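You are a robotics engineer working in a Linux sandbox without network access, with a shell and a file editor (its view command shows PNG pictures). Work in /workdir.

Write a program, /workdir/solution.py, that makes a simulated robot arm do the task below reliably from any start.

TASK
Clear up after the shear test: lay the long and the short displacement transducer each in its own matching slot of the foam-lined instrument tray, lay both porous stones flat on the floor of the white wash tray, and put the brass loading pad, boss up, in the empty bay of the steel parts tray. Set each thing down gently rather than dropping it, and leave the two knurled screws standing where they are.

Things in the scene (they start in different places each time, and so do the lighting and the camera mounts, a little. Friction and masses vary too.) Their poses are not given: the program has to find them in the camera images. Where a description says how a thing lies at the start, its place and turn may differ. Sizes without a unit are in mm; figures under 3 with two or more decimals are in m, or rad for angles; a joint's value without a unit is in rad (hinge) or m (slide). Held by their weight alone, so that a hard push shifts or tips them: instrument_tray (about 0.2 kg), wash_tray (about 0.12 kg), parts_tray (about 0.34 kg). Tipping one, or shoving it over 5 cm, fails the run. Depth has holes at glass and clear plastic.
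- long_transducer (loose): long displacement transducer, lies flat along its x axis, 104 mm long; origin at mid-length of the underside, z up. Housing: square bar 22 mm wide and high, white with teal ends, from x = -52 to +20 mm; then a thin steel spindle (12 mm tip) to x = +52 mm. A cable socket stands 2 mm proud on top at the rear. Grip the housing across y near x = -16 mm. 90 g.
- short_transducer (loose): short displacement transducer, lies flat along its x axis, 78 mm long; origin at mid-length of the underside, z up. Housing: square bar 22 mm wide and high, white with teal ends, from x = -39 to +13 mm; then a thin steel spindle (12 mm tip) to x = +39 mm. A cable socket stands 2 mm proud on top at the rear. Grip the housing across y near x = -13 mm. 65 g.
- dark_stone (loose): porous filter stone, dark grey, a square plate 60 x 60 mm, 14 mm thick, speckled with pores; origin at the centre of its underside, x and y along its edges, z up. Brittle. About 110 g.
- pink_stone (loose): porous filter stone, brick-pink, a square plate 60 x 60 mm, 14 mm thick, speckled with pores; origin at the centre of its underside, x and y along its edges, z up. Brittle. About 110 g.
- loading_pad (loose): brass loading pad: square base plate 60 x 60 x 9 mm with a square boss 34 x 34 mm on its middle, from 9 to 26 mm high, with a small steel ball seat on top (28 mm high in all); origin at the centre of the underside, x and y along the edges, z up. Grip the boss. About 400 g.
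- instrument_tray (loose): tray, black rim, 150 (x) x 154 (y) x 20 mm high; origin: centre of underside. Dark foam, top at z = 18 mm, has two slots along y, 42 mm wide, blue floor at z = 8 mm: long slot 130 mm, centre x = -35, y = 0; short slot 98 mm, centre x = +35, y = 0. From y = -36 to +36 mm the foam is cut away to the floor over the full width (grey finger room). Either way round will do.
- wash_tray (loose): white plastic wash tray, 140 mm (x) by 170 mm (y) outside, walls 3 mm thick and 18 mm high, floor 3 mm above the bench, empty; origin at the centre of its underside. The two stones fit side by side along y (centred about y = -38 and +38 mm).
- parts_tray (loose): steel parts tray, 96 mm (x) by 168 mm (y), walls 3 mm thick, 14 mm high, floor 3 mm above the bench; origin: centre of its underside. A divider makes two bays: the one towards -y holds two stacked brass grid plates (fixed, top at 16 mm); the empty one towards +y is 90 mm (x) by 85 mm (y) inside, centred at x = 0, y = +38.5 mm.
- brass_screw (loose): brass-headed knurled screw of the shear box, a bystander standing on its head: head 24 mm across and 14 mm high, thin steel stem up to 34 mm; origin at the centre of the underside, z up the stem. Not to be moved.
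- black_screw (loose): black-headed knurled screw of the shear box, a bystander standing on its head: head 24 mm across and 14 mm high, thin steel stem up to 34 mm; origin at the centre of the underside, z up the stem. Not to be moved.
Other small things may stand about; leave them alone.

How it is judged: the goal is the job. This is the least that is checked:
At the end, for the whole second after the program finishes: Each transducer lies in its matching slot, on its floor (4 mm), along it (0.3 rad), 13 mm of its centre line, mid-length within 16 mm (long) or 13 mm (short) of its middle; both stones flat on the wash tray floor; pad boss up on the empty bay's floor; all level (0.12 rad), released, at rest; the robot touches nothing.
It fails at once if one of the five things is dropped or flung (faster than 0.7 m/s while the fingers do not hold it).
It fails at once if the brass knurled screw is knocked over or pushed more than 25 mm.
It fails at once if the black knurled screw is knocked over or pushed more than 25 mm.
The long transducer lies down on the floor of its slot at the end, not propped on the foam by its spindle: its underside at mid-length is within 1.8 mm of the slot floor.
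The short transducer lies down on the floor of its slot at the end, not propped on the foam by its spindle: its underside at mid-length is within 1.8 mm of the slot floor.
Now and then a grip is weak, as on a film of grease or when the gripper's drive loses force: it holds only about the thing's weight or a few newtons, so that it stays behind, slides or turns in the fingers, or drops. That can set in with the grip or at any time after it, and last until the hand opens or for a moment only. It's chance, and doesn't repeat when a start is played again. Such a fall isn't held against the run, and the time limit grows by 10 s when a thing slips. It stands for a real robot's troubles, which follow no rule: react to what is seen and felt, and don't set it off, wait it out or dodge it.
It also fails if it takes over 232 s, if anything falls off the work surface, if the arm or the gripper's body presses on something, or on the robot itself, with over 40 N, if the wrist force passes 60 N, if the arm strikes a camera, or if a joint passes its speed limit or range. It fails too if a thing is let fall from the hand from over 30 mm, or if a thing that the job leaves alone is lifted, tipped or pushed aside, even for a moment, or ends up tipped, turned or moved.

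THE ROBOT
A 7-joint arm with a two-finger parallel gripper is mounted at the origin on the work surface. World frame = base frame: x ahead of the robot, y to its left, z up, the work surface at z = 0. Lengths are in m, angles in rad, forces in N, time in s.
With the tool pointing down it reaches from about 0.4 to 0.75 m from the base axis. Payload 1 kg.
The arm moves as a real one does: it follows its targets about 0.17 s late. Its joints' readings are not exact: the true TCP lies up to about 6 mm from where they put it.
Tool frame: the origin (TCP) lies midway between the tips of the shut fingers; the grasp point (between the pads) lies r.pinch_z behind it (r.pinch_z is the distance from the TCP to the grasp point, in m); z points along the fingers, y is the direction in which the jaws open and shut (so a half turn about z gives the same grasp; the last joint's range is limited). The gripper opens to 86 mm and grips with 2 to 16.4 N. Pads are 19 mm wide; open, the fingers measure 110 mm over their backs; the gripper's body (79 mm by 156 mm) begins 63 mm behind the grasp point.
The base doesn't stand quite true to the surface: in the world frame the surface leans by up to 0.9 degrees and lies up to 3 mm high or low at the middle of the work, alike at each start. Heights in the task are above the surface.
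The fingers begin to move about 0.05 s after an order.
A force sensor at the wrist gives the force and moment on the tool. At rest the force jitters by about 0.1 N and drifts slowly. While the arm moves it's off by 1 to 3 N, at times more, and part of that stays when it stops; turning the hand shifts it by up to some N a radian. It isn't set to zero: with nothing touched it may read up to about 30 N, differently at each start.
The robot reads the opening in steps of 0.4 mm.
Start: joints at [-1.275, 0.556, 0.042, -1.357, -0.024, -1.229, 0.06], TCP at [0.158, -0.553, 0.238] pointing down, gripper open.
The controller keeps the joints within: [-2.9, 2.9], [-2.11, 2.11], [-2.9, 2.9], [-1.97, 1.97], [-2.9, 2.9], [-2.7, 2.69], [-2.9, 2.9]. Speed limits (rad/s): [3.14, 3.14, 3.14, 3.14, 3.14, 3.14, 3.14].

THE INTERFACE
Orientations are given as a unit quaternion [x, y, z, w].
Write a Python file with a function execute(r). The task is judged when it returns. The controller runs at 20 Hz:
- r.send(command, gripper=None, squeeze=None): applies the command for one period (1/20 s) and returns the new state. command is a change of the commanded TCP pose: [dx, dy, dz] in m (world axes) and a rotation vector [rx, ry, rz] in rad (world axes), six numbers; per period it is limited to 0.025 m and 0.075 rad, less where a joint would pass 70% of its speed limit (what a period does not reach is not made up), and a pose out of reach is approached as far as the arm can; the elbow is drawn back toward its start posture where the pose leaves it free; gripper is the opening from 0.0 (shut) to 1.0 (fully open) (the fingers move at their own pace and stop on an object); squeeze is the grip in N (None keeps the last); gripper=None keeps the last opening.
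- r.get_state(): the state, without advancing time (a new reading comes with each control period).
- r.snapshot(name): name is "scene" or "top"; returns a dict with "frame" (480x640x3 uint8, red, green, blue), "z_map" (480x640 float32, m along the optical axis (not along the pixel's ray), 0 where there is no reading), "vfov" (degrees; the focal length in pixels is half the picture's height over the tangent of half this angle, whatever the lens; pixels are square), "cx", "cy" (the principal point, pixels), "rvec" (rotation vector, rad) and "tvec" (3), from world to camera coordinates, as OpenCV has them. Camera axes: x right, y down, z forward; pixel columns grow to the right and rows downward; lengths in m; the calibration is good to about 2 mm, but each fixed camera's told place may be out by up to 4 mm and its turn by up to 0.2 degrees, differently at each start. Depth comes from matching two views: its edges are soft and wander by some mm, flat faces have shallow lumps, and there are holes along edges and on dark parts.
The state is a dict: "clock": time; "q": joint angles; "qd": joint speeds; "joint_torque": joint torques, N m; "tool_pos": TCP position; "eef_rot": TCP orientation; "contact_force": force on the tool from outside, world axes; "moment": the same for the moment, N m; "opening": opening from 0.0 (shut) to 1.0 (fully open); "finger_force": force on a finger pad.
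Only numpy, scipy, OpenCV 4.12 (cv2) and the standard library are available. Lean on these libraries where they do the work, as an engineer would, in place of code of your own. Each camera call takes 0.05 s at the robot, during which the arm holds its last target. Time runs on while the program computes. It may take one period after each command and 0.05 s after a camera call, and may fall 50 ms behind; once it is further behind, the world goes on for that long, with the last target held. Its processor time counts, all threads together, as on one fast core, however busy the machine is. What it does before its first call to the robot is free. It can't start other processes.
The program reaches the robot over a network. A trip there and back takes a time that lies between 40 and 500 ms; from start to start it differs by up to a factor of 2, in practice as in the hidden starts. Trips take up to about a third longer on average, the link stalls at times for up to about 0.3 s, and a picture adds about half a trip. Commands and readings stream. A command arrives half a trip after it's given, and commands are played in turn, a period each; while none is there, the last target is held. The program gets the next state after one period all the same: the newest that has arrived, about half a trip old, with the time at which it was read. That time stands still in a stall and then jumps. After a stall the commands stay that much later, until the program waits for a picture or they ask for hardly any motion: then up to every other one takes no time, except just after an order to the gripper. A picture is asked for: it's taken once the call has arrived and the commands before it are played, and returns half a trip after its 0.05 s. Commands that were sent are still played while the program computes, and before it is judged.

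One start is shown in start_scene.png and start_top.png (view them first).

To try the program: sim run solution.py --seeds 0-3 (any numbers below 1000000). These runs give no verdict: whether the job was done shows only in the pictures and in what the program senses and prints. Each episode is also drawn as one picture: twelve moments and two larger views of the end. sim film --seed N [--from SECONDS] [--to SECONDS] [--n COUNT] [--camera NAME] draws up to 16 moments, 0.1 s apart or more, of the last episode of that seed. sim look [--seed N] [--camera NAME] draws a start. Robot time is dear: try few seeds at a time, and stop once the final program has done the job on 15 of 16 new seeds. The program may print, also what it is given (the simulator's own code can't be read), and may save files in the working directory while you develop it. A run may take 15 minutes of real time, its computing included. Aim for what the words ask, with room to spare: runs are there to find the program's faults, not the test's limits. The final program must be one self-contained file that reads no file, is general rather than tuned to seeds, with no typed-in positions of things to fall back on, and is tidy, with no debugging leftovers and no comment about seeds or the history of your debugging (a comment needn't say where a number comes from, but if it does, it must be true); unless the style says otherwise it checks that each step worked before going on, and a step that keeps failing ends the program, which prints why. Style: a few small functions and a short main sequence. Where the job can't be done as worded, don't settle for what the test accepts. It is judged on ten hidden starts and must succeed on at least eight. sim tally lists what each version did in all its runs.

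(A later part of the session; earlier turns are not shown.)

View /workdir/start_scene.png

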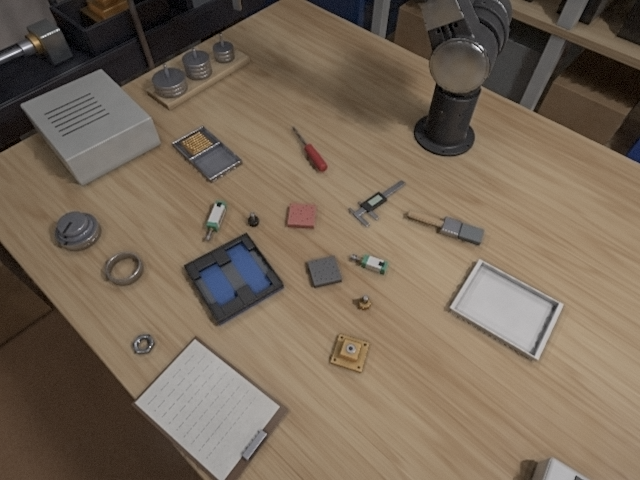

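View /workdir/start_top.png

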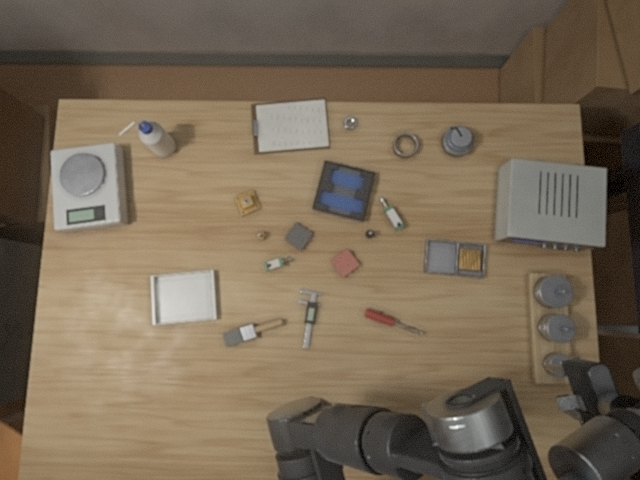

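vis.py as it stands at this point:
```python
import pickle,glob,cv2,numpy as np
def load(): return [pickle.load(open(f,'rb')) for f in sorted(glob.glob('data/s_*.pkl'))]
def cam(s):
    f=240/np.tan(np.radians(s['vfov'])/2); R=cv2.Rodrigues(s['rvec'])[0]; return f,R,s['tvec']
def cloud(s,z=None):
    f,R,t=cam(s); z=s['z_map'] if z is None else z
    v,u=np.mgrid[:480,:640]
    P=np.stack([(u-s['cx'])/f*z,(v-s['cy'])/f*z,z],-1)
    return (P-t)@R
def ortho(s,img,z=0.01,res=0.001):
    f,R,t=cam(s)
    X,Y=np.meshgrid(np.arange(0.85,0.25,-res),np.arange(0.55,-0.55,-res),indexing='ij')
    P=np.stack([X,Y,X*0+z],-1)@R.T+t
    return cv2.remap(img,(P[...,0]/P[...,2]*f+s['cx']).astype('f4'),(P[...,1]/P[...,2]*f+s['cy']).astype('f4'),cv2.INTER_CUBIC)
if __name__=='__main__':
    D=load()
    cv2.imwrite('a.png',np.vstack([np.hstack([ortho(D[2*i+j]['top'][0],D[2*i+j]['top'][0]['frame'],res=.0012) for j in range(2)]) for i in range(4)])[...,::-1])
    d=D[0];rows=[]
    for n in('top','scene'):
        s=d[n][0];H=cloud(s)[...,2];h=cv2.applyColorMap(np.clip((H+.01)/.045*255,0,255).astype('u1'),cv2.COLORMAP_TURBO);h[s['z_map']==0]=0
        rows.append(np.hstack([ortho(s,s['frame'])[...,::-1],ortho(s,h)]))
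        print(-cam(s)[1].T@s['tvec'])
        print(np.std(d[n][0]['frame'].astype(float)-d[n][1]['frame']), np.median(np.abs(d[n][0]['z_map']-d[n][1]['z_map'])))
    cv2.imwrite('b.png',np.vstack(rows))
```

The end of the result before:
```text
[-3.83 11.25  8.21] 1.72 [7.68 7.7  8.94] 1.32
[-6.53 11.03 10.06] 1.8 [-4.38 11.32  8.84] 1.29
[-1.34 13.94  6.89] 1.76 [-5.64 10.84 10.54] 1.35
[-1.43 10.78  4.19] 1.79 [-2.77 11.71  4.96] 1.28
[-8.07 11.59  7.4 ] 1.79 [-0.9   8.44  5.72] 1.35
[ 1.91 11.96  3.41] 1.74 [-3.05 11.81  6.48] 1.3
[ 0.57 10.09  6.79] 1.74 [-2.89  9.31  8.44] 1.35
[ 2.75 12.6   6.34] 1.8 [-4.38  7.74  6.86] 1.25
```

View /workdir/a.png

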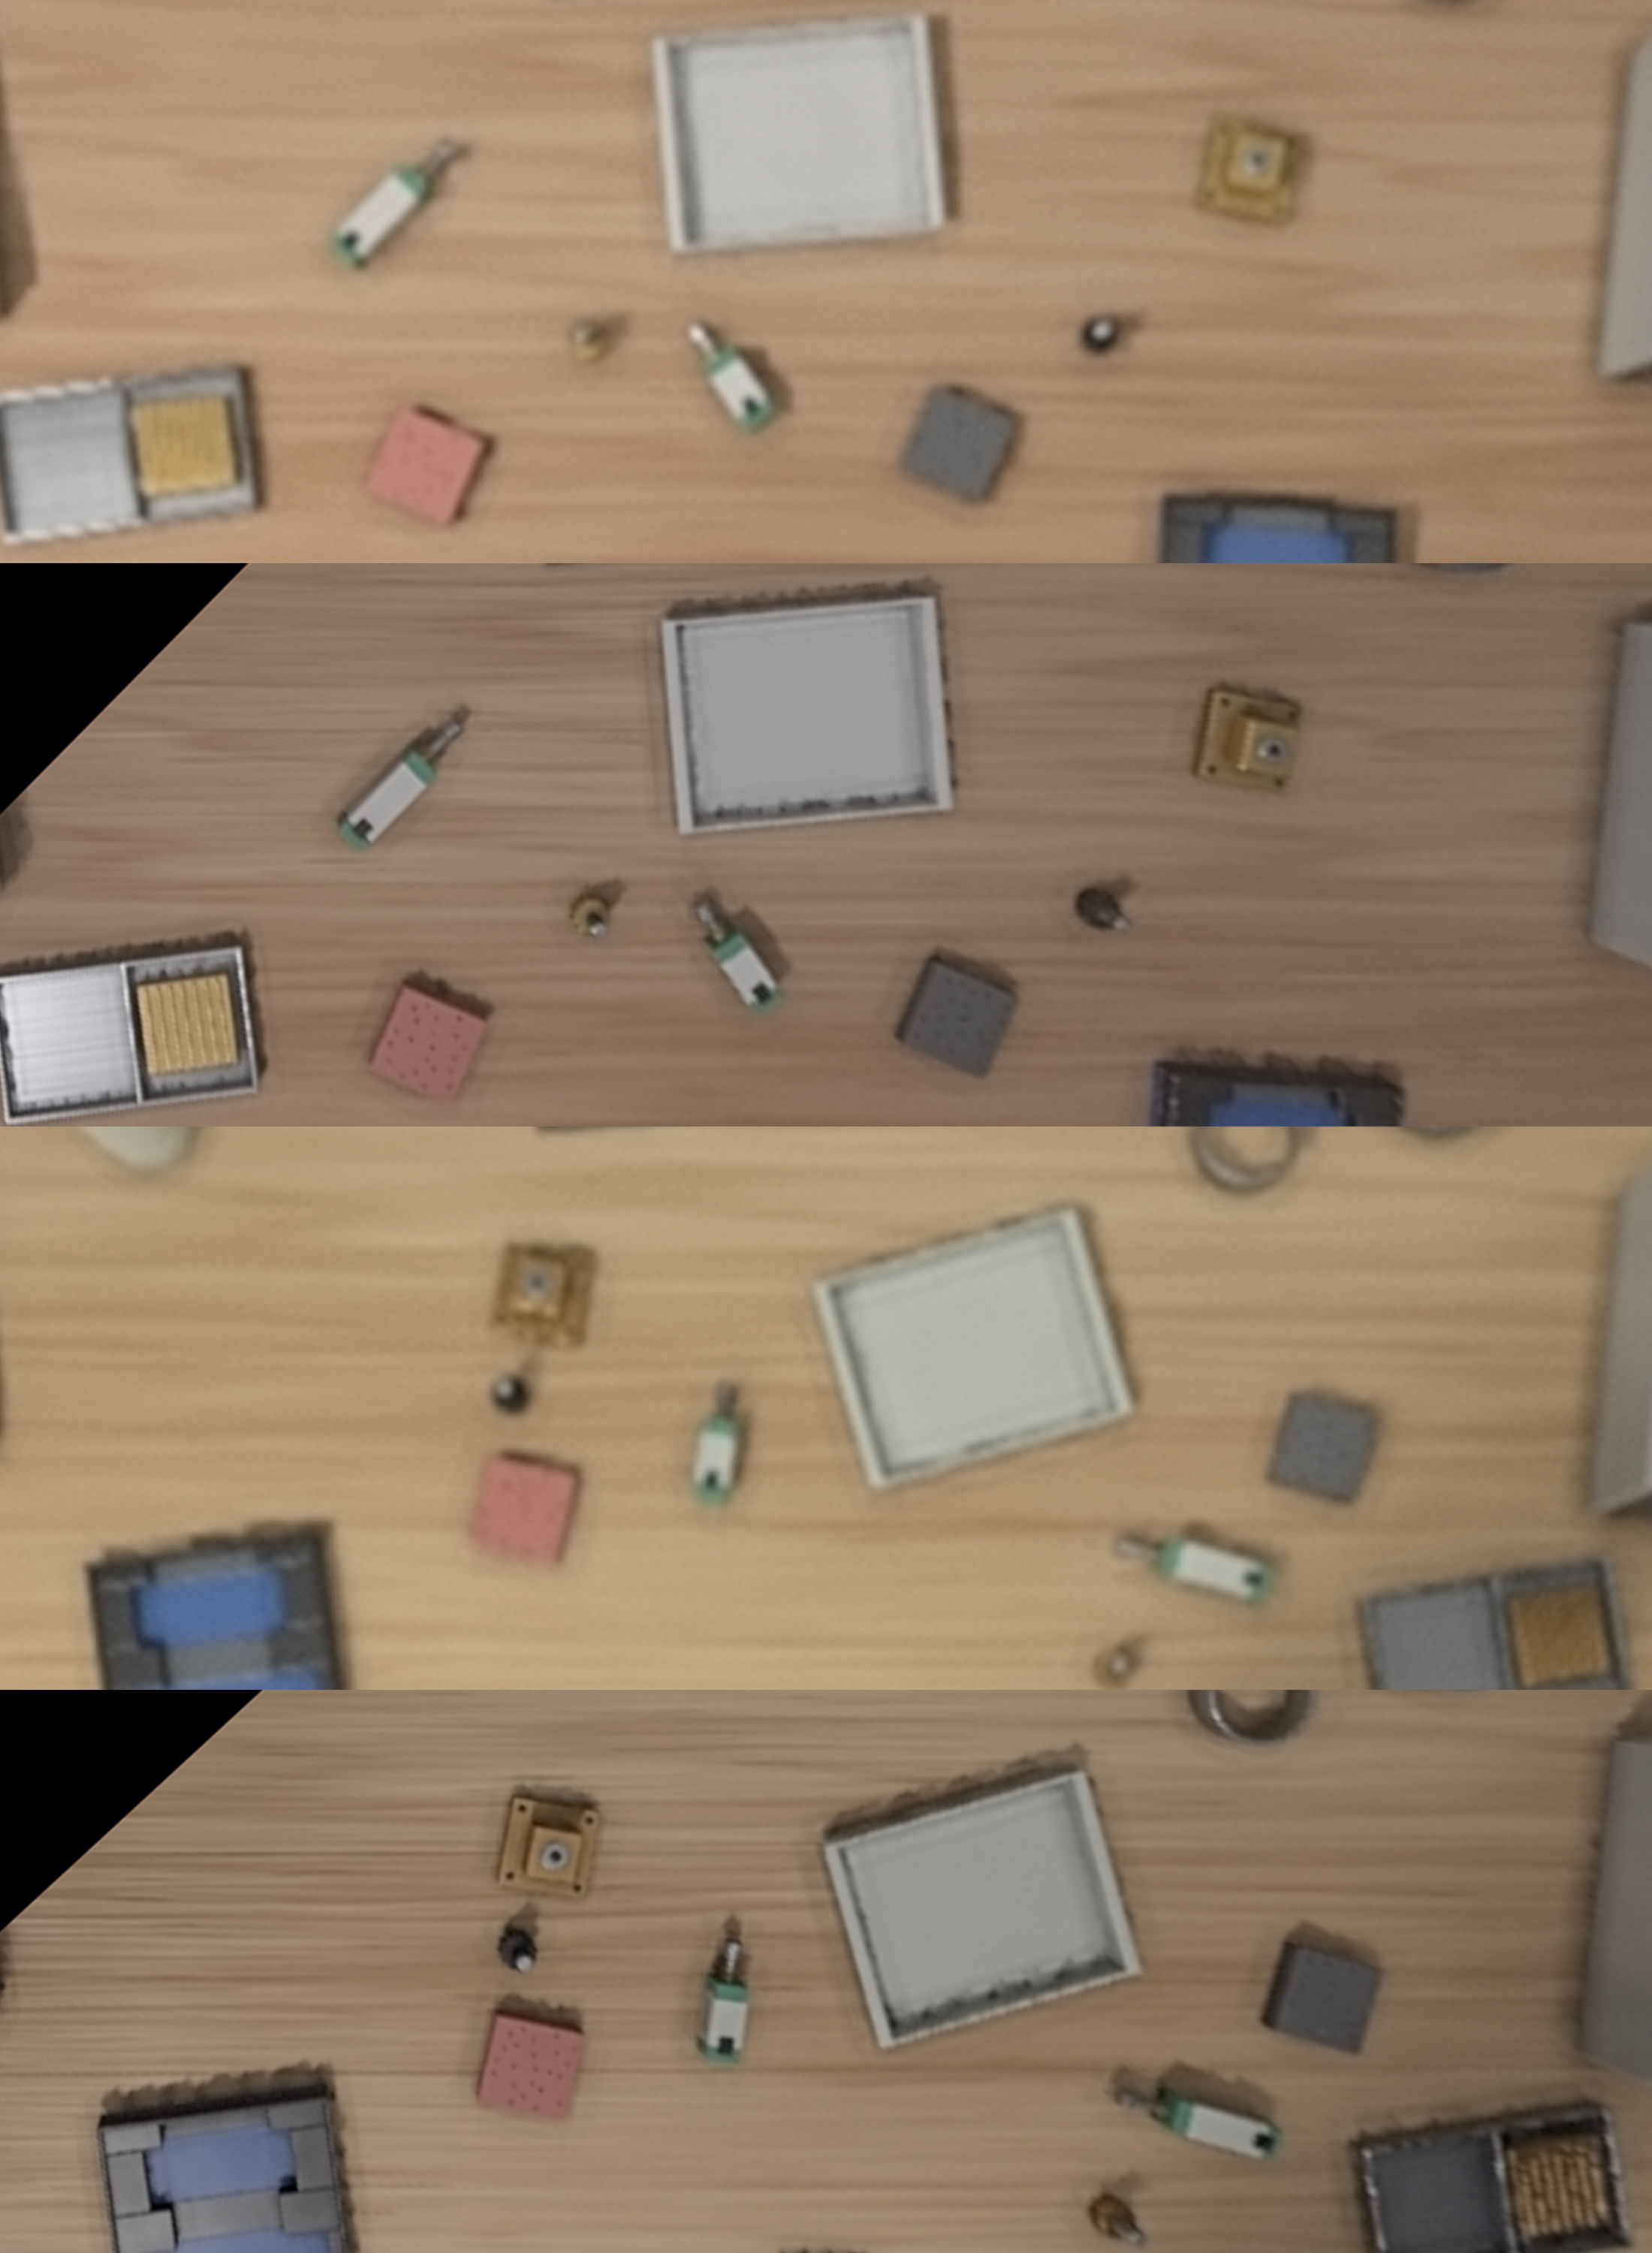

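```bash
cd /workdir; python3 -c "
from vis import *
for d in load(): print(d['top'][0]['rvec'])"
cat > exp1.py <<'E'
import pickle, numpy as np
from scipy.spatial.transform import Rotation as Ro
def execute(r):
    log=[];pics=[]
    def send(c,tag,**k):
        s=r.send(c,**k);log.append((tag,np.array(c),s));return s
    def hold(n,tag='hold',**k):
        for i in range(n): s=send(np.zeros(6),tag,**k)
        return s
    def go(p,yaw,v=.3):
        s=r.get_state();d=np.array(p)-s['tool_pos'];w=(Ro.from_euler('xz',[np.pi,yaw])*Ro.from_quat(s['eef_rot']).inv()).as_rotvec()
        n=int(max(np.linalg.norm(d)/v*1.5,np.linalg.norm(w)/1.*1.5,.3)*20)+1
        u=np.linspace(0,1,n+1);u=np.diff(u*u*(3-2*u))
        for a in u: send(np.r_[d,w]*a,'go')
        s=hold(22);print(p,'err',np.round((s['tool_pos']-p)*1e3,2),np.round((Ro.from_euler('xz',[np.pi,yaw])*Ro.from_quat(s['eef_rot']).inv()).as_rotvec(),4),s['contact_force'].round(2),s['q'].round(2))
    def touch(v):
        f0=r.get_state()['contact_force'][2]
        for i in range(200):
            s=send([0,0,-v/20,0,0,0],'touch')
            if s['contact_force'][2]-f0>3:break
        print('touch',s['tool_pos'],s['contact_force'][2]-f0)
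        s=hold(16);print('after',s['tool_pos'],s['contact_force'][2]-f0)
        for i in range(10): send([0,0,.001,0,0,0],'up')
        hold(16)
    hold(3)
    go([.45,-.3,.15],-.5)
    go([.42,0,.08],0)
    go([.42,0,.015],0,.1)
    touch(.004)
    pics.append((r.get_state(),r.snapshot('scene'),r.snapshot('top')))
    hold(30,'close',gripper=0.,squeeze=16)
    pics.append((r.get_state(),r.snapshot('scene'),r.snapshot('top')))
    touch(.004)
    hold(30,'open',gripper=.6)
    go([.42,0,.08],0)
    go([.73,-.15,.08],1.5)
    go([.73,-.15,.015],1.5,.1)
    touch(.006)
    pics.append((r.get_state(),r.snapshot('scene'),r.snapshot('top')))
    go([.73,-.15,.08],1.5)
    pickle.dump((log,pics),open('/workdir/exp1.pkl','wb'))
E
sim run exp1.py --seeds 0; ls pics
```

```text
[ 2.11583818 -2.12928299  0.19177637]
[ 2.09418411 -2.13831221  0.19602254]
[ 2.14945077 -2.11435305  0.2217081 ]
[ 2.15484368 -2.10778472  0.15150329]
[ 2.1170034  -2.14685424  0.20408102]
[ 2.14356866 -2.11908962  0.17338292]
[ 2.1214802  -2.09749404  0.18359977]
[ 2.1372167  -2.08043628  0.1847653 ]
seed 0: ran (41.18 s)
  peaks (forces smoothed over 0.04 s; joint_speed as a share of its limit): {'wrist_N': 19.59, 'joint_speed': 0.33}
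  printed:
    [0.45, -0.3, 0.15] err [-0.19 -3.89  3.03] [0.0065 0.0068 0.0007] [  5.5   12.19 -20.42] [-0.63  0.55  0.13 -1.63 -0.09 -0.96  0.03]
    [0.42, 0, 0.08] err [-0.03 -0.13  0.1 ] [-0.0001 -0.0002  0.0007] [  5.02  11.32 -20.23] [ 0.22  0.57 -0.22 -1.96  0.2  -0.63 -0.13]
    [0.42, 0, 0.015] err [ 0.08  0.32 -0.01] [ 0.      0.0001 -0.0008] [  5.14  11.54 -20.34] [ 0.25  0.73 -0.27 -1.96  0.38 -0.5  -0.3 ]
    touch [ 4.19928632e-01  2.18164995e-04 -2.50151136e-03] 5.330442510250792
    after [ 4.19921619e-01  1.86831432e-04 -2.69550729e-03] 18.50933921809691
    touch [ 4.20131410e-01  1.48304723e-04 -2.60925762e-03] 4.319226487926432
    after [ 4.20139040e-01  1.39322658e-04 -2.73277677e-03] 19.48708774529028
    [0.42, 0, 0.08] err [-0.18 -0.14 -0.19] [ 0.0001 -0.0005  0.0004] [  4.84  11.48 -20.22] [ 0.33  0.63 -0.38 -1.91  0.36 -0.67 -0.28]
    [0.73, -0.15, 0.08] err [ 0.31 -0.02  0.17] [ 0.0002  0.0001 -0.0017] [  5.14  10.15 -20.67] [-0.25  1.06  0.24 -0.81 -0.22 -1.29 -1.58]
    [0.73, -0.15, 0.015] err [-0.33  0.17 -0.04] [-0.0007 -0.0005  0.0025] [  5.49  10.03 -20.04] [-0.24  1.14  0.2  -0.85 -0.2  -1.17 -1.58]
    touch [ 7.30323531e-01 -1.50072470e-01  6.80946811e-04] 3.691266055096552
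    after [ 7.30384648e-01 -1.50083833e-01  5.99196608e-04] 12.816462575941031
    [0.73, -0.15, 0.08] err [-0.39  1.5   4.69] [-0.0009 -0.001  -0.0013] [  5.07  10.1  -20.28] [-0.24  1.06  0.2  -0.8  -0.18 -1.3  -1.59]
seed 0 drawn, picture: /workdir/pics/film_9_0.png
1 run
film_9_0.png
```

View /workdir/pics/film_9_0.png

```bash
cd /workdir; cat > v3.py <<'E'
import pickle,numpy as np,cv2
np.set_printoptions(precision=2,suppress=True,linewidth=200)
log,pics=pickle.load(open('exp1.pkl','rb'))
cz=0
for i,(t,c,s) in enumerate(log):
    cz+=c[2]
    near=any(l[0] in('up',) for l in log[i:i+24]) or t in('close','open','up') or i<75
    if near and (i>75 or i%2==0) and i<520: print(i,t,'%.2f'%s['clock'],'%.2f'%(cz*1e3+235.46),s['tool_pos']*1e3,s['contact_force'],'%.1f %.1f'%(s['opening']*86,s['finger_force']))
from vis import cam
rows=[]
for s,a,b in pics:
    row=[]
    for c in(a,b):
        f,R,t=cam(c);p=R@s['tool_pos']+t;u,v=p[0]/p[2]*f+c['cx'],p[1]/p[2]*f+c['cy']
        M=np.array([[4,0,320-4*u],[0,4,400-4*v]]);im=cv2.warpAffine(c['frame'],M,(640,520),flags=cv2.INTER_CUBIC);cv2.circle(im,(320,400),3,(255,0,0),-1);row.append(im)
    rows.append(np.hstack(row))
cv2.imwrite('a.png',np.vstack(rows)[...,::-1])
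E
python3 v3.py
```

View /workdir/a.png

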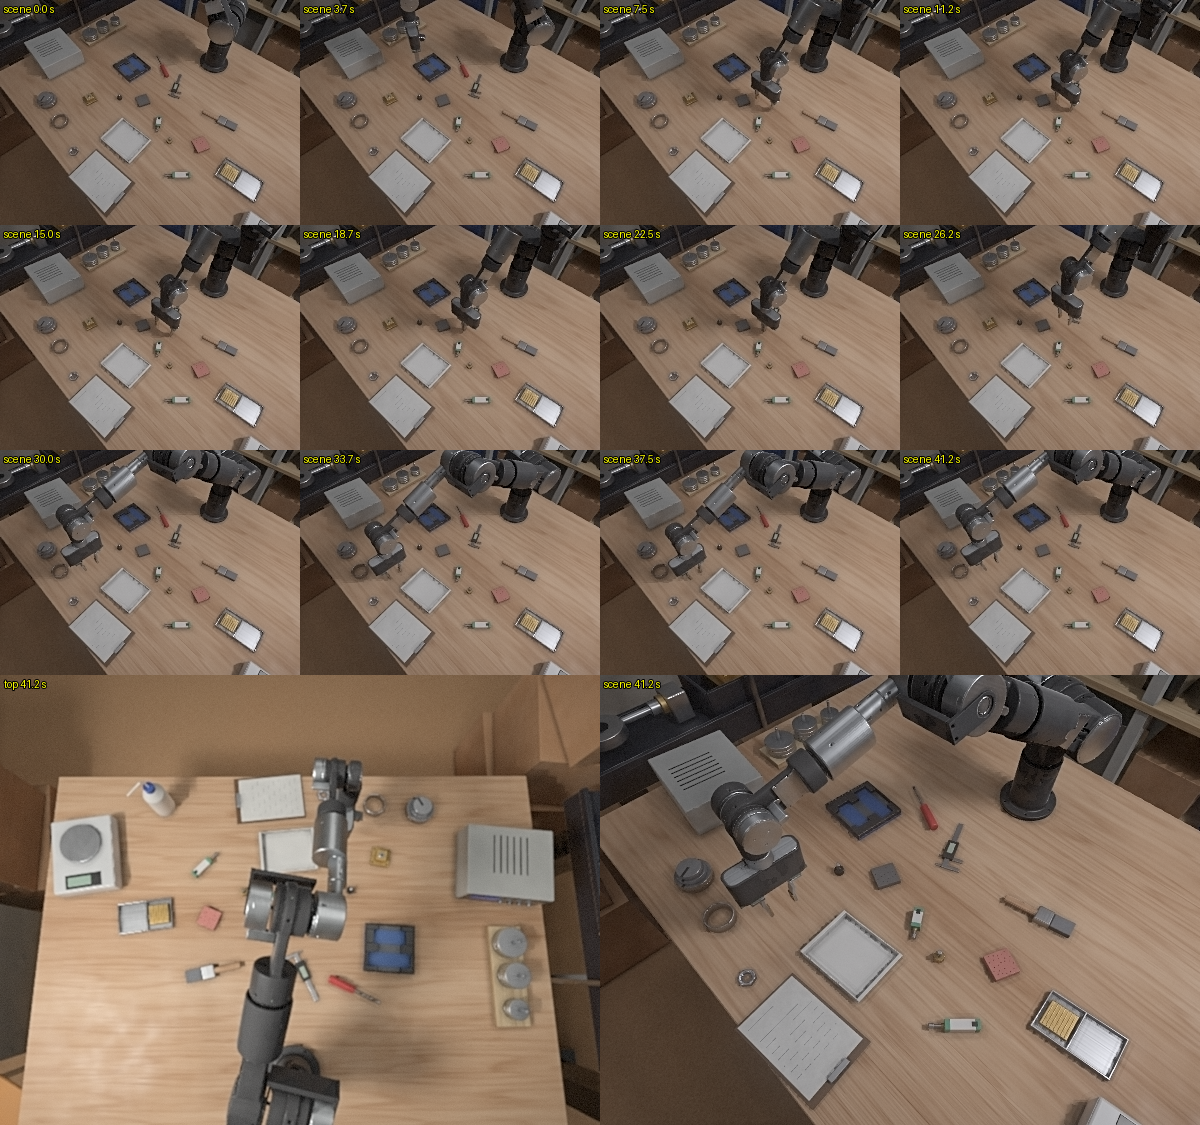

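```text
0 hold 0.00 235.46 [ 158.6  -548.97  235.46] [  6.25  12.06 -20.2 ] 85.9 0.0
2 hold 0.00 235.46 [ 158.6  -548.97  235.46] [  6.25  12.06 -20.2 ] 85.9 0.0
4 go 0.07 234.84 [ 158.47 -548.98  235.46] [  6.31  12.06 -20.25] 85.9 0.0
6 go 0.21 233.07 [ 158.62 -548.96  235.48] [  6.11  12.17 -20.14] 85.9 0.0
8 go 0.27 230.27 [ 158.45 -549.    235.5 ] [  6.08  11.89 -20.37] 85.9 0.0
10 go 0.38 226.57 [ 158.78 -548.93  235.48] [  6.19  11.88 -20.29] 85.9 0.0
12 go 0.47 222.11 [ 158.49 -548.98  235.51] [  6.13  11.64 -20.7 ] 85.9 0.0
14 go 0.57 217.00 [ 159.72 -549.5   236.61] [  5.73  11.71 -20.81] 85.9 0.0
16 go 0.67 211.38 [ 165.48 -545.36  235.81] [  5.73  12.25 -19.76] 85.9 0.0
18 go 0.80 205.38 [ 177.29 -534.9   232.33] [  4.97  12.04 -20.65] 85.9 0.0
20 go 0.89 199.12 [ 190.56 -524.72  228.93] [  5.37  11.26 -21.29] 85.9 0.0
22 go 0.98 192.73 [ 205.39 -512.66  224.93] [  5.19  11.41 -21.16] 85.9 0.0
24 go 1.11 186.34 [ 227.03 -494.26  218.77] [  5.86  12.45 -20.49] 85.9 0.0
26 go 1.21 180.08 [ 246.7  -477.74  213.23] [  6.71  13.15 -20.69] 85.9 0.0
28 go 1.27 174.08 [ 258.59 -467.66  209.85] [  5.19  12.27 -20.32] 85.9 0.0
30 go 1.35 168.46 [ 276.08 -452.78  204.81] [  5.06  13.02 -21.88] 85.9 0.0
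32 go 1.45 163.35 [ 297.63 -434.44  198.6 ] [  5.53  10.84 -20.42] 85.9 0.0
34 go 1.60 158.89 [ 329.99 -406.74  189.7 ] [  5.64  13.19 -20.2 ] 85.9 0.0
36 go 1.71 155.19 [ 353.08 -387.69  185.73] [  6.28  12.52 -20.57] 85.9 0.0
38 go 1.79 152.39 [ 370.21 -373.69  182.39] [  4.56  12.5  -20.59] 85.9 0.0
40 go 1.88 150.62 [ 387.31 -358.57  177.18] [  5.93  11.96 -20.81] 85.9 0.0
42 go 1.97 150.00 [ 401.83 -346.11  172.93] [  6.58  11.28 -20.48] 85.9 0.0
44 hold 2.09 150.00 [ 419.24 -328.52  166.18] [  5.6   12.33 -20.53] 85.9 0.0
46 hold 2.16 150.00 [ 426.48 -320.43  162.62] [  4.63  12.59 -20.73] 85.9 0.0
48 hold 2.32 150.00 [ 441.52 -308.86  156.31] [  5.26  12.86 -19.48] 85.9 0.0
50 hold 2.37 150.00 [ 444.68 -306.56  155.08] [  5.04  12.06 -20.93] 85.9 0.0
52 hold 2.47 150.00 [ 448.99 -303.33  153.63] [  5.36  12.29 -20.33] 85.9 0.0
54 hold 2.56 150.00 [ 450.5  -302.8   153.32] [  5.48  12.07 -20.2 ] 85.9 0.0
56 hold 2.69 150.00 [ 449.52 -304.16  153.17] [  5.2   11.87 -20.46] 85.9 0.0
58 hold 2.82 150.00 [ 449.78 -303.85  153.05] [  5.49  11.94 -20.48] 85.9 0.0
60 hold 2.92 150.00 [ 449.71 -303.98  153.06] [  5.42  12.   -20.46] 85.9 0.0
62 hold 2.96 150.00 [ 449.68 -303.99  153.05] [  5.38  12.04 -20.41] 85.9 0.0
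64 hold 3.09 150.00 [ 449.81 -303.89  153.03] [  5.5   12.19 -20.42] 85.9 0.0
66 go 3.21 149.18 [ 449.85 -303.87  152.99] [  5.43  11.95 -20.58] 85.9 0.0
68 go 3.29 146.86 [ 449.91 -303.89  153.01] [  5.38  12.01 -20.49] 85.9 0.0
70 go 3.41 143.26 [ 449.94 -303.93  153.02] [  5.3   11.86 -20.48] 85.9 0.0
72 go 3.48 138.59 [ 449.97 -303.92  153.01] [  5.38  12.01 -20.36] 85.9 0.0
74 go 3.56 133.06 [ 449.96 -303.9   153.  ] [  5.47  11.75 -20.37] 85.9 0.0
254 touch 12.59 -6.93 [419.87   0.19  -1.74] [  4.87  11.84 -20.24] 85.9 0.0
255 touch 12.59 -7.13 [419.87   0.19  -1.74] [  4.87  11.84 -20.24] 85.9 0.0
256 touch 12.62 -7.33 [419.87   0.21  -1.88] [  4.99  11.69 -20.18] 85.9 0.0
257 touch 12.68 -7.53 [419.87   0.19  -2.08] [  4.94  11.62 -20.27] 85.9 0.0
258 touch 12.74 -7.73 [419.9    0.21  -2.34] [  5.    11.61 -20.02] 85.9 0.0
259 touch 12.79 -7.93 [419.89   0.21  -2.44] [  4.85  11.96 -18.78] 85.9 0.7
260 touch 12.92 -8.13 [419.93   0.22  -2.5 ] [  4.31  11.78 -15.01] 85.9 2.6
261 hold 12.93 -8.13 [419.9    0.19  -2.52] [  4.17  11.91 -14.27] 85.9 3.0
262 hold 12.98 -8.13 [419.92   0.19  -2.54] [  4.03  11.86 -12.46] 85.9 3.8
263 hold 13.03 -8.13 [419.92   0.2   -2.56] [  3.94  11.9  -11.13] 85.9 4.5
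264 hold 13.09 -8.13 [419.93   0.2   -2.58] [ 3.75 12.04 -9.74] 85.9 5.2
265 hold 13.14 -8.13 [419.94   0.2   -2.6 ] [ 3.72 11.96 -8.39] 85.9 5.8
266 hold 13.19 -8.13 [419.94   0.19  -2.62] [ 3.54 12.12 -7.22] 85.9 6.5
267 hold 13.24 -8.13 [419.94   0.2   -2.64] [ 3.3  12.06 -5.95] 85.9 7.1
268 hold 13.29 -8.13 [419.94   0.2   -2.66] [ 3.06 12.14 -4.69] 85.9 7.7
269 hold 13.34 -8.13 [419.93   0.19  -2.67] [ 2.91 12.22 -3.46] 85.9 8.3
270 hold 13.42 -8.13 [419.93   0.18  -2.69] [ 2.73 12.23 -2.45] 85.9 8.8
271 hold 13.47 -8.13 [419.94   0.19  -2.7 ] [ 2.7  12.34 -2.24] 85.9 9.0
272 hold 13.52 -8.13 [419.94   0.19  -2.69] [ 2.67 12.33 -1.87] 85.9 9.1
273 hold 13.57 -8.13 [419.95   0.17  -2.69] [ 2.47 12.26 -1.9 ] 85.9 9.1
274 hold 13.62 -8.13 [419.94   0.2   -2.69] [ 2.64 12.29 -1.81] 85.9 9.1
275 hold 13.67 -8.13 [419.96   0.19  -2.68] [ 2.69 12.28 -1.86] 85.9 9.1
276 hold 13.72 -8.13 [419.92   0.19  -2.7 ] [ 2.52 12.23 -1.83] 85.9 9.2
277 up 13.73 -7.13 [419.93   0.2   -2.7 ] [ 2.69 12.28 -1.69] 85.9 9.2
278 up 13.78 -6.13 [419.94   0.2   -2.69] [ 2.58 12.36 -1.76] 85.9 9.2
279 up 13.87 -5.13 [419.93   0.17  -2.69] [ 2.56 12.21 -1.72] 85.9 9.2
280 up 13.92 -4.13 [419.95   0.17  -2.69] [ 2.48 12.24 -1.83] 85.9 9.2
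281 up 13.96 -3.13 [419.95   0.2   -2.68] [ 2.44 12.23 -1.62] 85.9 9.2
282 up 14.01 -2.13 [419.93   0.19  -2.71] [ 2.5  12.28 -1.77] 85.9 9.2
283 up 14.06 -1.13 [419.94   0.18  -2.7 ] [ 2.57 12.25 -1.76] 85.9 9.2
284 up 14.11 -0.13 [419.95   0.18  -2.68] [ 2.56 12.29 -1.74] 85.9 9.2
285 up 14.16 0.87 [419.93   0.19  -2.7 ] [ 2.65 12.18 -1.78] 85.9 9.2
286 up 14.17 1.87 [419.93   0.19  -2.71] [ 2.56 12.34 -1.75] 85.9 9.2
303 close 16.11 1.87 [419.9    0.27   4.91] [  4.77  11.38 -20.47] 85.9 0.0
304 close 16.16 1.87 [419.89   0.26   4.9 ] [  4.84  11.56 -20.39] 85.9 0.0
305 close 16.22 1.87 [419.89   0.28   4.91] [  4.77  11.45 -20.27] 85.9 0.0
306 close 16.27 1.87 [419.88   0.28   4.9 ] [  4.81  11.28 -20.26] 85.9 0.0
307 close 16.31 1.87 [419.88   0.26   4.9 ] [  4.77  11.27 -20.32] 85.9 0.0
308 close 16.34 1.87 [419.89   0.26   4.9 ] [  4.85  11.39 -20.45] 85.9 0.0
309 close 16.39 1.87 [419.88   0.25   4.9 ] [  4.79  11.44 -20.26] 85.9 0.0
310 close 16.40 1.87 [419.88   0.25   4.9 ] [  4.71  11.39 -20.4 ] 85.9 0.0
311 close 16.52 1.87 [419.87   0.26   4.89] [  4.72  11.51 -20.19] 78.7 0.0
312 close 16.56 1.87 [419.87   0.28   4.89] [  4.76  11.38 -20.37] 71.8 0.0
313 close 16.61 1.87 [419.88   0.25   4.91] [  4.89  11.48 -20.48] 63.2 0.0
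314 close 16.68 1.87 [419.89   0.27   4.91] [  4.84  11.44 -20.28] 51.3 0.0
315 close 16.73 1.87 [419.86   0.26   4.9 ] [  4.84  11.5  -20.42] 42.2 0.0
316 close 16.77 1.87 [419.88   0.28   4.9 ] [  4.74  11.33 -20.37] 34.6 0.0
317 close 16.82 1.87 [419.88   0.25   4.9 ] [  4.89  11.49 -20.39] 25.3 0.0
318 close 16.87 1.87 [419.89   0.26   4.91] [  4.83  11.51 -20.4 ] 16.2 0.0
319 close 16.90 1.87 [419.86   0.26   4.88] [  4.87  11.54 -20.31] 10.1 0.0
320 close 16.95 1.87 [419.88   0.25   4.92] [  4.85  11.42 -20.29] 3.6 0.0
321 close 16.98 1.87 [419.89   0.27   4.9 ] [  4.96  11.52 -20.19] 1.8 0.0
322 close 17.02 1.87 [419.88   0.25   4.91] [  4.75  11.38 -20.36] 0.7 0.0
323 close 17.07 1.87 [419.88   0.27   4.9 ] [  4.73  11.61 -20.4 ] 0.4 0.0
324 close 17.16 1.87 [419.91   0.25   4.91] [  4.75  11.43 -20.27] 0.4 0.0
325 close 17.23 1.87 [419.89   0.26   4.9 ] [  4.83  11.35 -20.31] 0.4 0.0
326 close 17.27 1.87 [419.88   0.25   4.91] [  4.83  11.56 -20.39] 0.4 0.0
327 close 17.32 1.87 [419.87   0.26   4.89] [  4.92  11.38 -20.37] 0.4 0.0
328 close 17.34 1.87 [419.9    0.25   4.91] [  4.87  11.48 -20.31] 0.4 0.0
329 close 17.39 1.87 [419.89   0.27   4.9 ] [  4.94  11.33 -20.25] 0.4 0.0
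330 close 17.48 1.87 [419.86   0.26   4.89] [  4.78  11.65 -20.38] 0.4 0.0
331 close 17.52 1.87 [419.89   0.27   4.9 ] [  4.73  11.51 -20.27] 0.4 0.0
332 close 17.57 1.87 [419.88   0.25   4.9 ] [  4.68  11.39 -20.33] 0.4 0.0
377 touch 20.86 -7.13 [420.11   0.08  -1.9 ] [  5.12  11.45 -20.03] 0.4 0.0
378 touch 20.91 -7.33 [420.12   0.13  -2.11] [  4.98  11.58 -20.32] 0.4 0.0
379 touch 20.93 -7.53 [420.13   0.1   -2.17] [  4.81  11.57 -20.41] 0.4 0.0
380 touch 20.98 -7.73 [420.14   0.12  -2.37] [  5.09  11.5  -20.32] 0.4 0.0
381 touch 21.02 -7.93 [420.15   0.15  -2.56] [  4.79  11.8  -19.04] 0.4 0.6
382 touch 21.08 -8.13 [420.16   0.13  -2.58] [  4.69  11.77 -17.79] 0.4 1.2
383 touch 21.13 -8.33 [420.13   0.15  -2.61] [  4.35  12.02 -16.04] 0.4 2.1
384 hold 21.21 -8.33 [420.14   0.14  -2.64] [  3.79  12.16 -13.23] 0.4 3.5
385 hold 21.27 -8.33 [420.13   0.12  -2.66] [  3.6   12.52 -11.  ] 0.4 4.5
386 hold 21.32 -8.33 [420.13   0.14  -2.67] [ 3.46 12.48 -9.95] 0.4 5.2
387 hold 21.38 -8.33 [420.14   0.14  -2.69] [ 3.1  12.65 -8.24] 0.4 5.8
388 hold 21.43 -8.33 [420.14   0.14  -2.69] [ 3.05 12.93 -7.1 ] 0.4 6.5
389 hold 21.48 -8.33 [420.16   0.12  -2.7 ] [ 2.72 13.02 -5.7 ] 0.4 7.2
390 hold 21.51 -8.33 [420.13   0.14  -2.71] [ 2.53 13.16 -4.94] 0.4 7.6
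391 hold 21.56 -8.33 [420.13   0.13  -2.73] [ 2.42 13.24 -3.5 ] 0.4 8.3
392 hold 21.59 -8.33 [420.12   0.13  -2.73] [ 2.33 13.17 -2.83] 0.4 8.7
393 hold 21.62 -8.33 [420.13   0.12  -2.74] [ 2.23 13.39 -2.23] 0.4 9.0
394 hold 21.67 -8.33 [420.14   0.12  -2.74] [ 2.2  13.42 -1.62] 0.4 9.3
395 hold 21.77 -8.33 [420.13   0.13  -2.73] [ 2.15 13.55 -1.  ] 0.4 9.6
396 hold 21.82 -8.33 [420.14   0.14  -2.74] [ 2.04 13.46 -0.91] 0.4 9.6
397 hold 21.86 -8.33 [420.14   0.12  -2.73] [ 2.   13.28 -0.93] 0.4 9.6
398 hold 21.91 -8.33 [420.14   0.13  -2.74] [ 1.99 13.42 -0.86] 0.4 9.6
399 hold 21.96 -8.33 [420.14   0.14  -2.73] [ 2.12 13.54 -0.87] 0.4 9.6
400 up 22.01 -7.33 [420.14   0.12  -2.73] [ 1.99 13.45 -0.79] 0.4 9.7
401 up 22.07 -6.33 [420.14   0.12  -2.72] [ 2.13 13.41 -0.7 ] 0.4 9.7
402 up 22.12 -5.33 [420.14   0.13  -2.74] [ 2.05 13.36 -0.81] 0.4 9.7
403 up 22.15 -4.33 [420.17   0.12  -2.73] [ 1.82 13.52 -0.85] 0.4 9.7
404 up 22.15 -3.33 [420.17   0.12  -2.73] [ 1.82 13.52 -0.85] 0.4 9.7
405 up 22.15 -2.33 [420.17   0.12  -2.73] [ 1.82 13.52 -0.85] 0.4 9.7
406 up 22.15 -1.33 [420.17   0.12  -2.73] [ 1.82 13.52 -0.85] 0.4 9.7
407 up 22.37 -0.33 [420.15   0.14  -2.74] [ 2.   13.61 -0.7 ] 0.4 9.7
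408 up 22.43 0.67 [420.16   0.14  -2.72] [ 2.12 13.46 -0.71] 0.4 9.7
409 up 22.48 1.67 [420.15   0.14  -2.73] [ 2.19 13.44 -0.83] 0.4 9.7
426 open 23.32 1.67 [418.97   0.48   3.5 ] [  4.76  11.85 -20.36] 0.4 0.0
427 open 23.37 1.67 [418.98   0.41   3.77] [  4.9   11.88 -20.15] 0.4 0.0
428 open 23.42 1.67 [419.31   0.42   4.05] [  4.68  11.85 -20.3 ] 0.4 0.0
429 open 23.47 1.67 [419.84   0.44   4.29] [  4.87  11.47 -20.3 ] 0.4 0.0
430 open 23.51 1.67 [419.98   0.47   4.41] [  4.88  11.95 -20.23] 0.4 0.0
431 open 23.53 1.67 [419.97   0.47   4.46] [  4.8   11.96 -20.35] 0.4 0.0
432 open 23.58 1.67 [419.95   0.42   4.52] [  5.    11.8  -20.38] 0.4 0.0
433 open 23.67 1.67 [419.89   0.39   4.6 ] [  4.56  11.65 -20.44] 1.8 0.0
434 open 23.72 1.67 [419.85   0.38   4.62] [  4.63  11.74 -20.22] 7.9 0.0
435 open 23.77 1.67 [419.94   0.37   4.65] [  4.78  11.68 -20.22] 15.9 0.0
436 open 23.81 1.67 [419.92   0.33   4.67] [  4.8   11.66 -20.26] 23.1 0.0
437 open 23.85 1.67 [419.85   0.31   4.67] [  4.79  11.68 -20.33] 30.7 0.0
438 open 23.90 1.67 [419.94   0.31   4.68] [  4.87  11.71 -20.33] 39.7 0.0
439 open 23.95 1.67 [419.92   0.31   4.69] [  4.95  11.62 -20.37] 47.3 0.0
440 open 24.01 1.67 [419.9    0.29   4.7 ] [  4.57  11.58 -20.21] 50.2 0.0
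441 open 24.06 1.67 [419.92   0.28   4.69] [  4.79  11.61 -20.48] 51.3 0.0
442 open 24.06 1.67 [419.92   0.28   4.69] [  4.79  11.61 -20.48] 51.3 0.0
443 open 24.06 1.67 [419.92   0.28   4.69] [  4.79  11.61 -20.48] 51.3 0.0
444 open 24.06 1.67 [419.92   0.28   4.69] [  4.79  11.61 -20.48] 51.3 0.0
445 open 24.06 1.67 [419.92   0.28   4.69] [  4.79  11.61 -20.48] 51.3 0.0
446 open 24.29 1.67 [419.9    0.28   4.7 ] [  4.88  11.56 -20.46] 51.6 0.0
447 open 24.33 1.67 [419.9    0.28   4.7 ] [  4.91  11.51 -20.36] 51.6 0.0
448 open 24.38 1.67 [419.91   0.27   4.71] [  4.79  11.5  -20.47] 51.6 0.0
449 open 24.43 1.67 [419.91   0.26   4.7 ] [  5.    11.55 -20.41] 51.6 0.0
450 open 24.48 1.67 [419.91   0.26   4.7 ] [  4.92  11.66 -20.61] 51.6 0.0
451 open 24.50 1.67 [419.93   0.26   4.72] [  4.84  11.5  -20.39] 51.6 0.0
452 open 24.60 1.67 [419.92   0.27   4.7 ] [  4.91  11.64 -20.33] 51.6 0.0
453 open 24.66 1.67 [419.9    0.27   4.69] [  4.9   11.75 -20.41] 51.6 0.0
454 open 24.71 1.67 [419.93   0.26   4.71] [  4.85  11.53 -20.4 ] 51.6 0.0
455 open 24.75 1.67 [419.9    0.26   4.71] [  4.77  11.58 -20.36] 51.6 0.0
```

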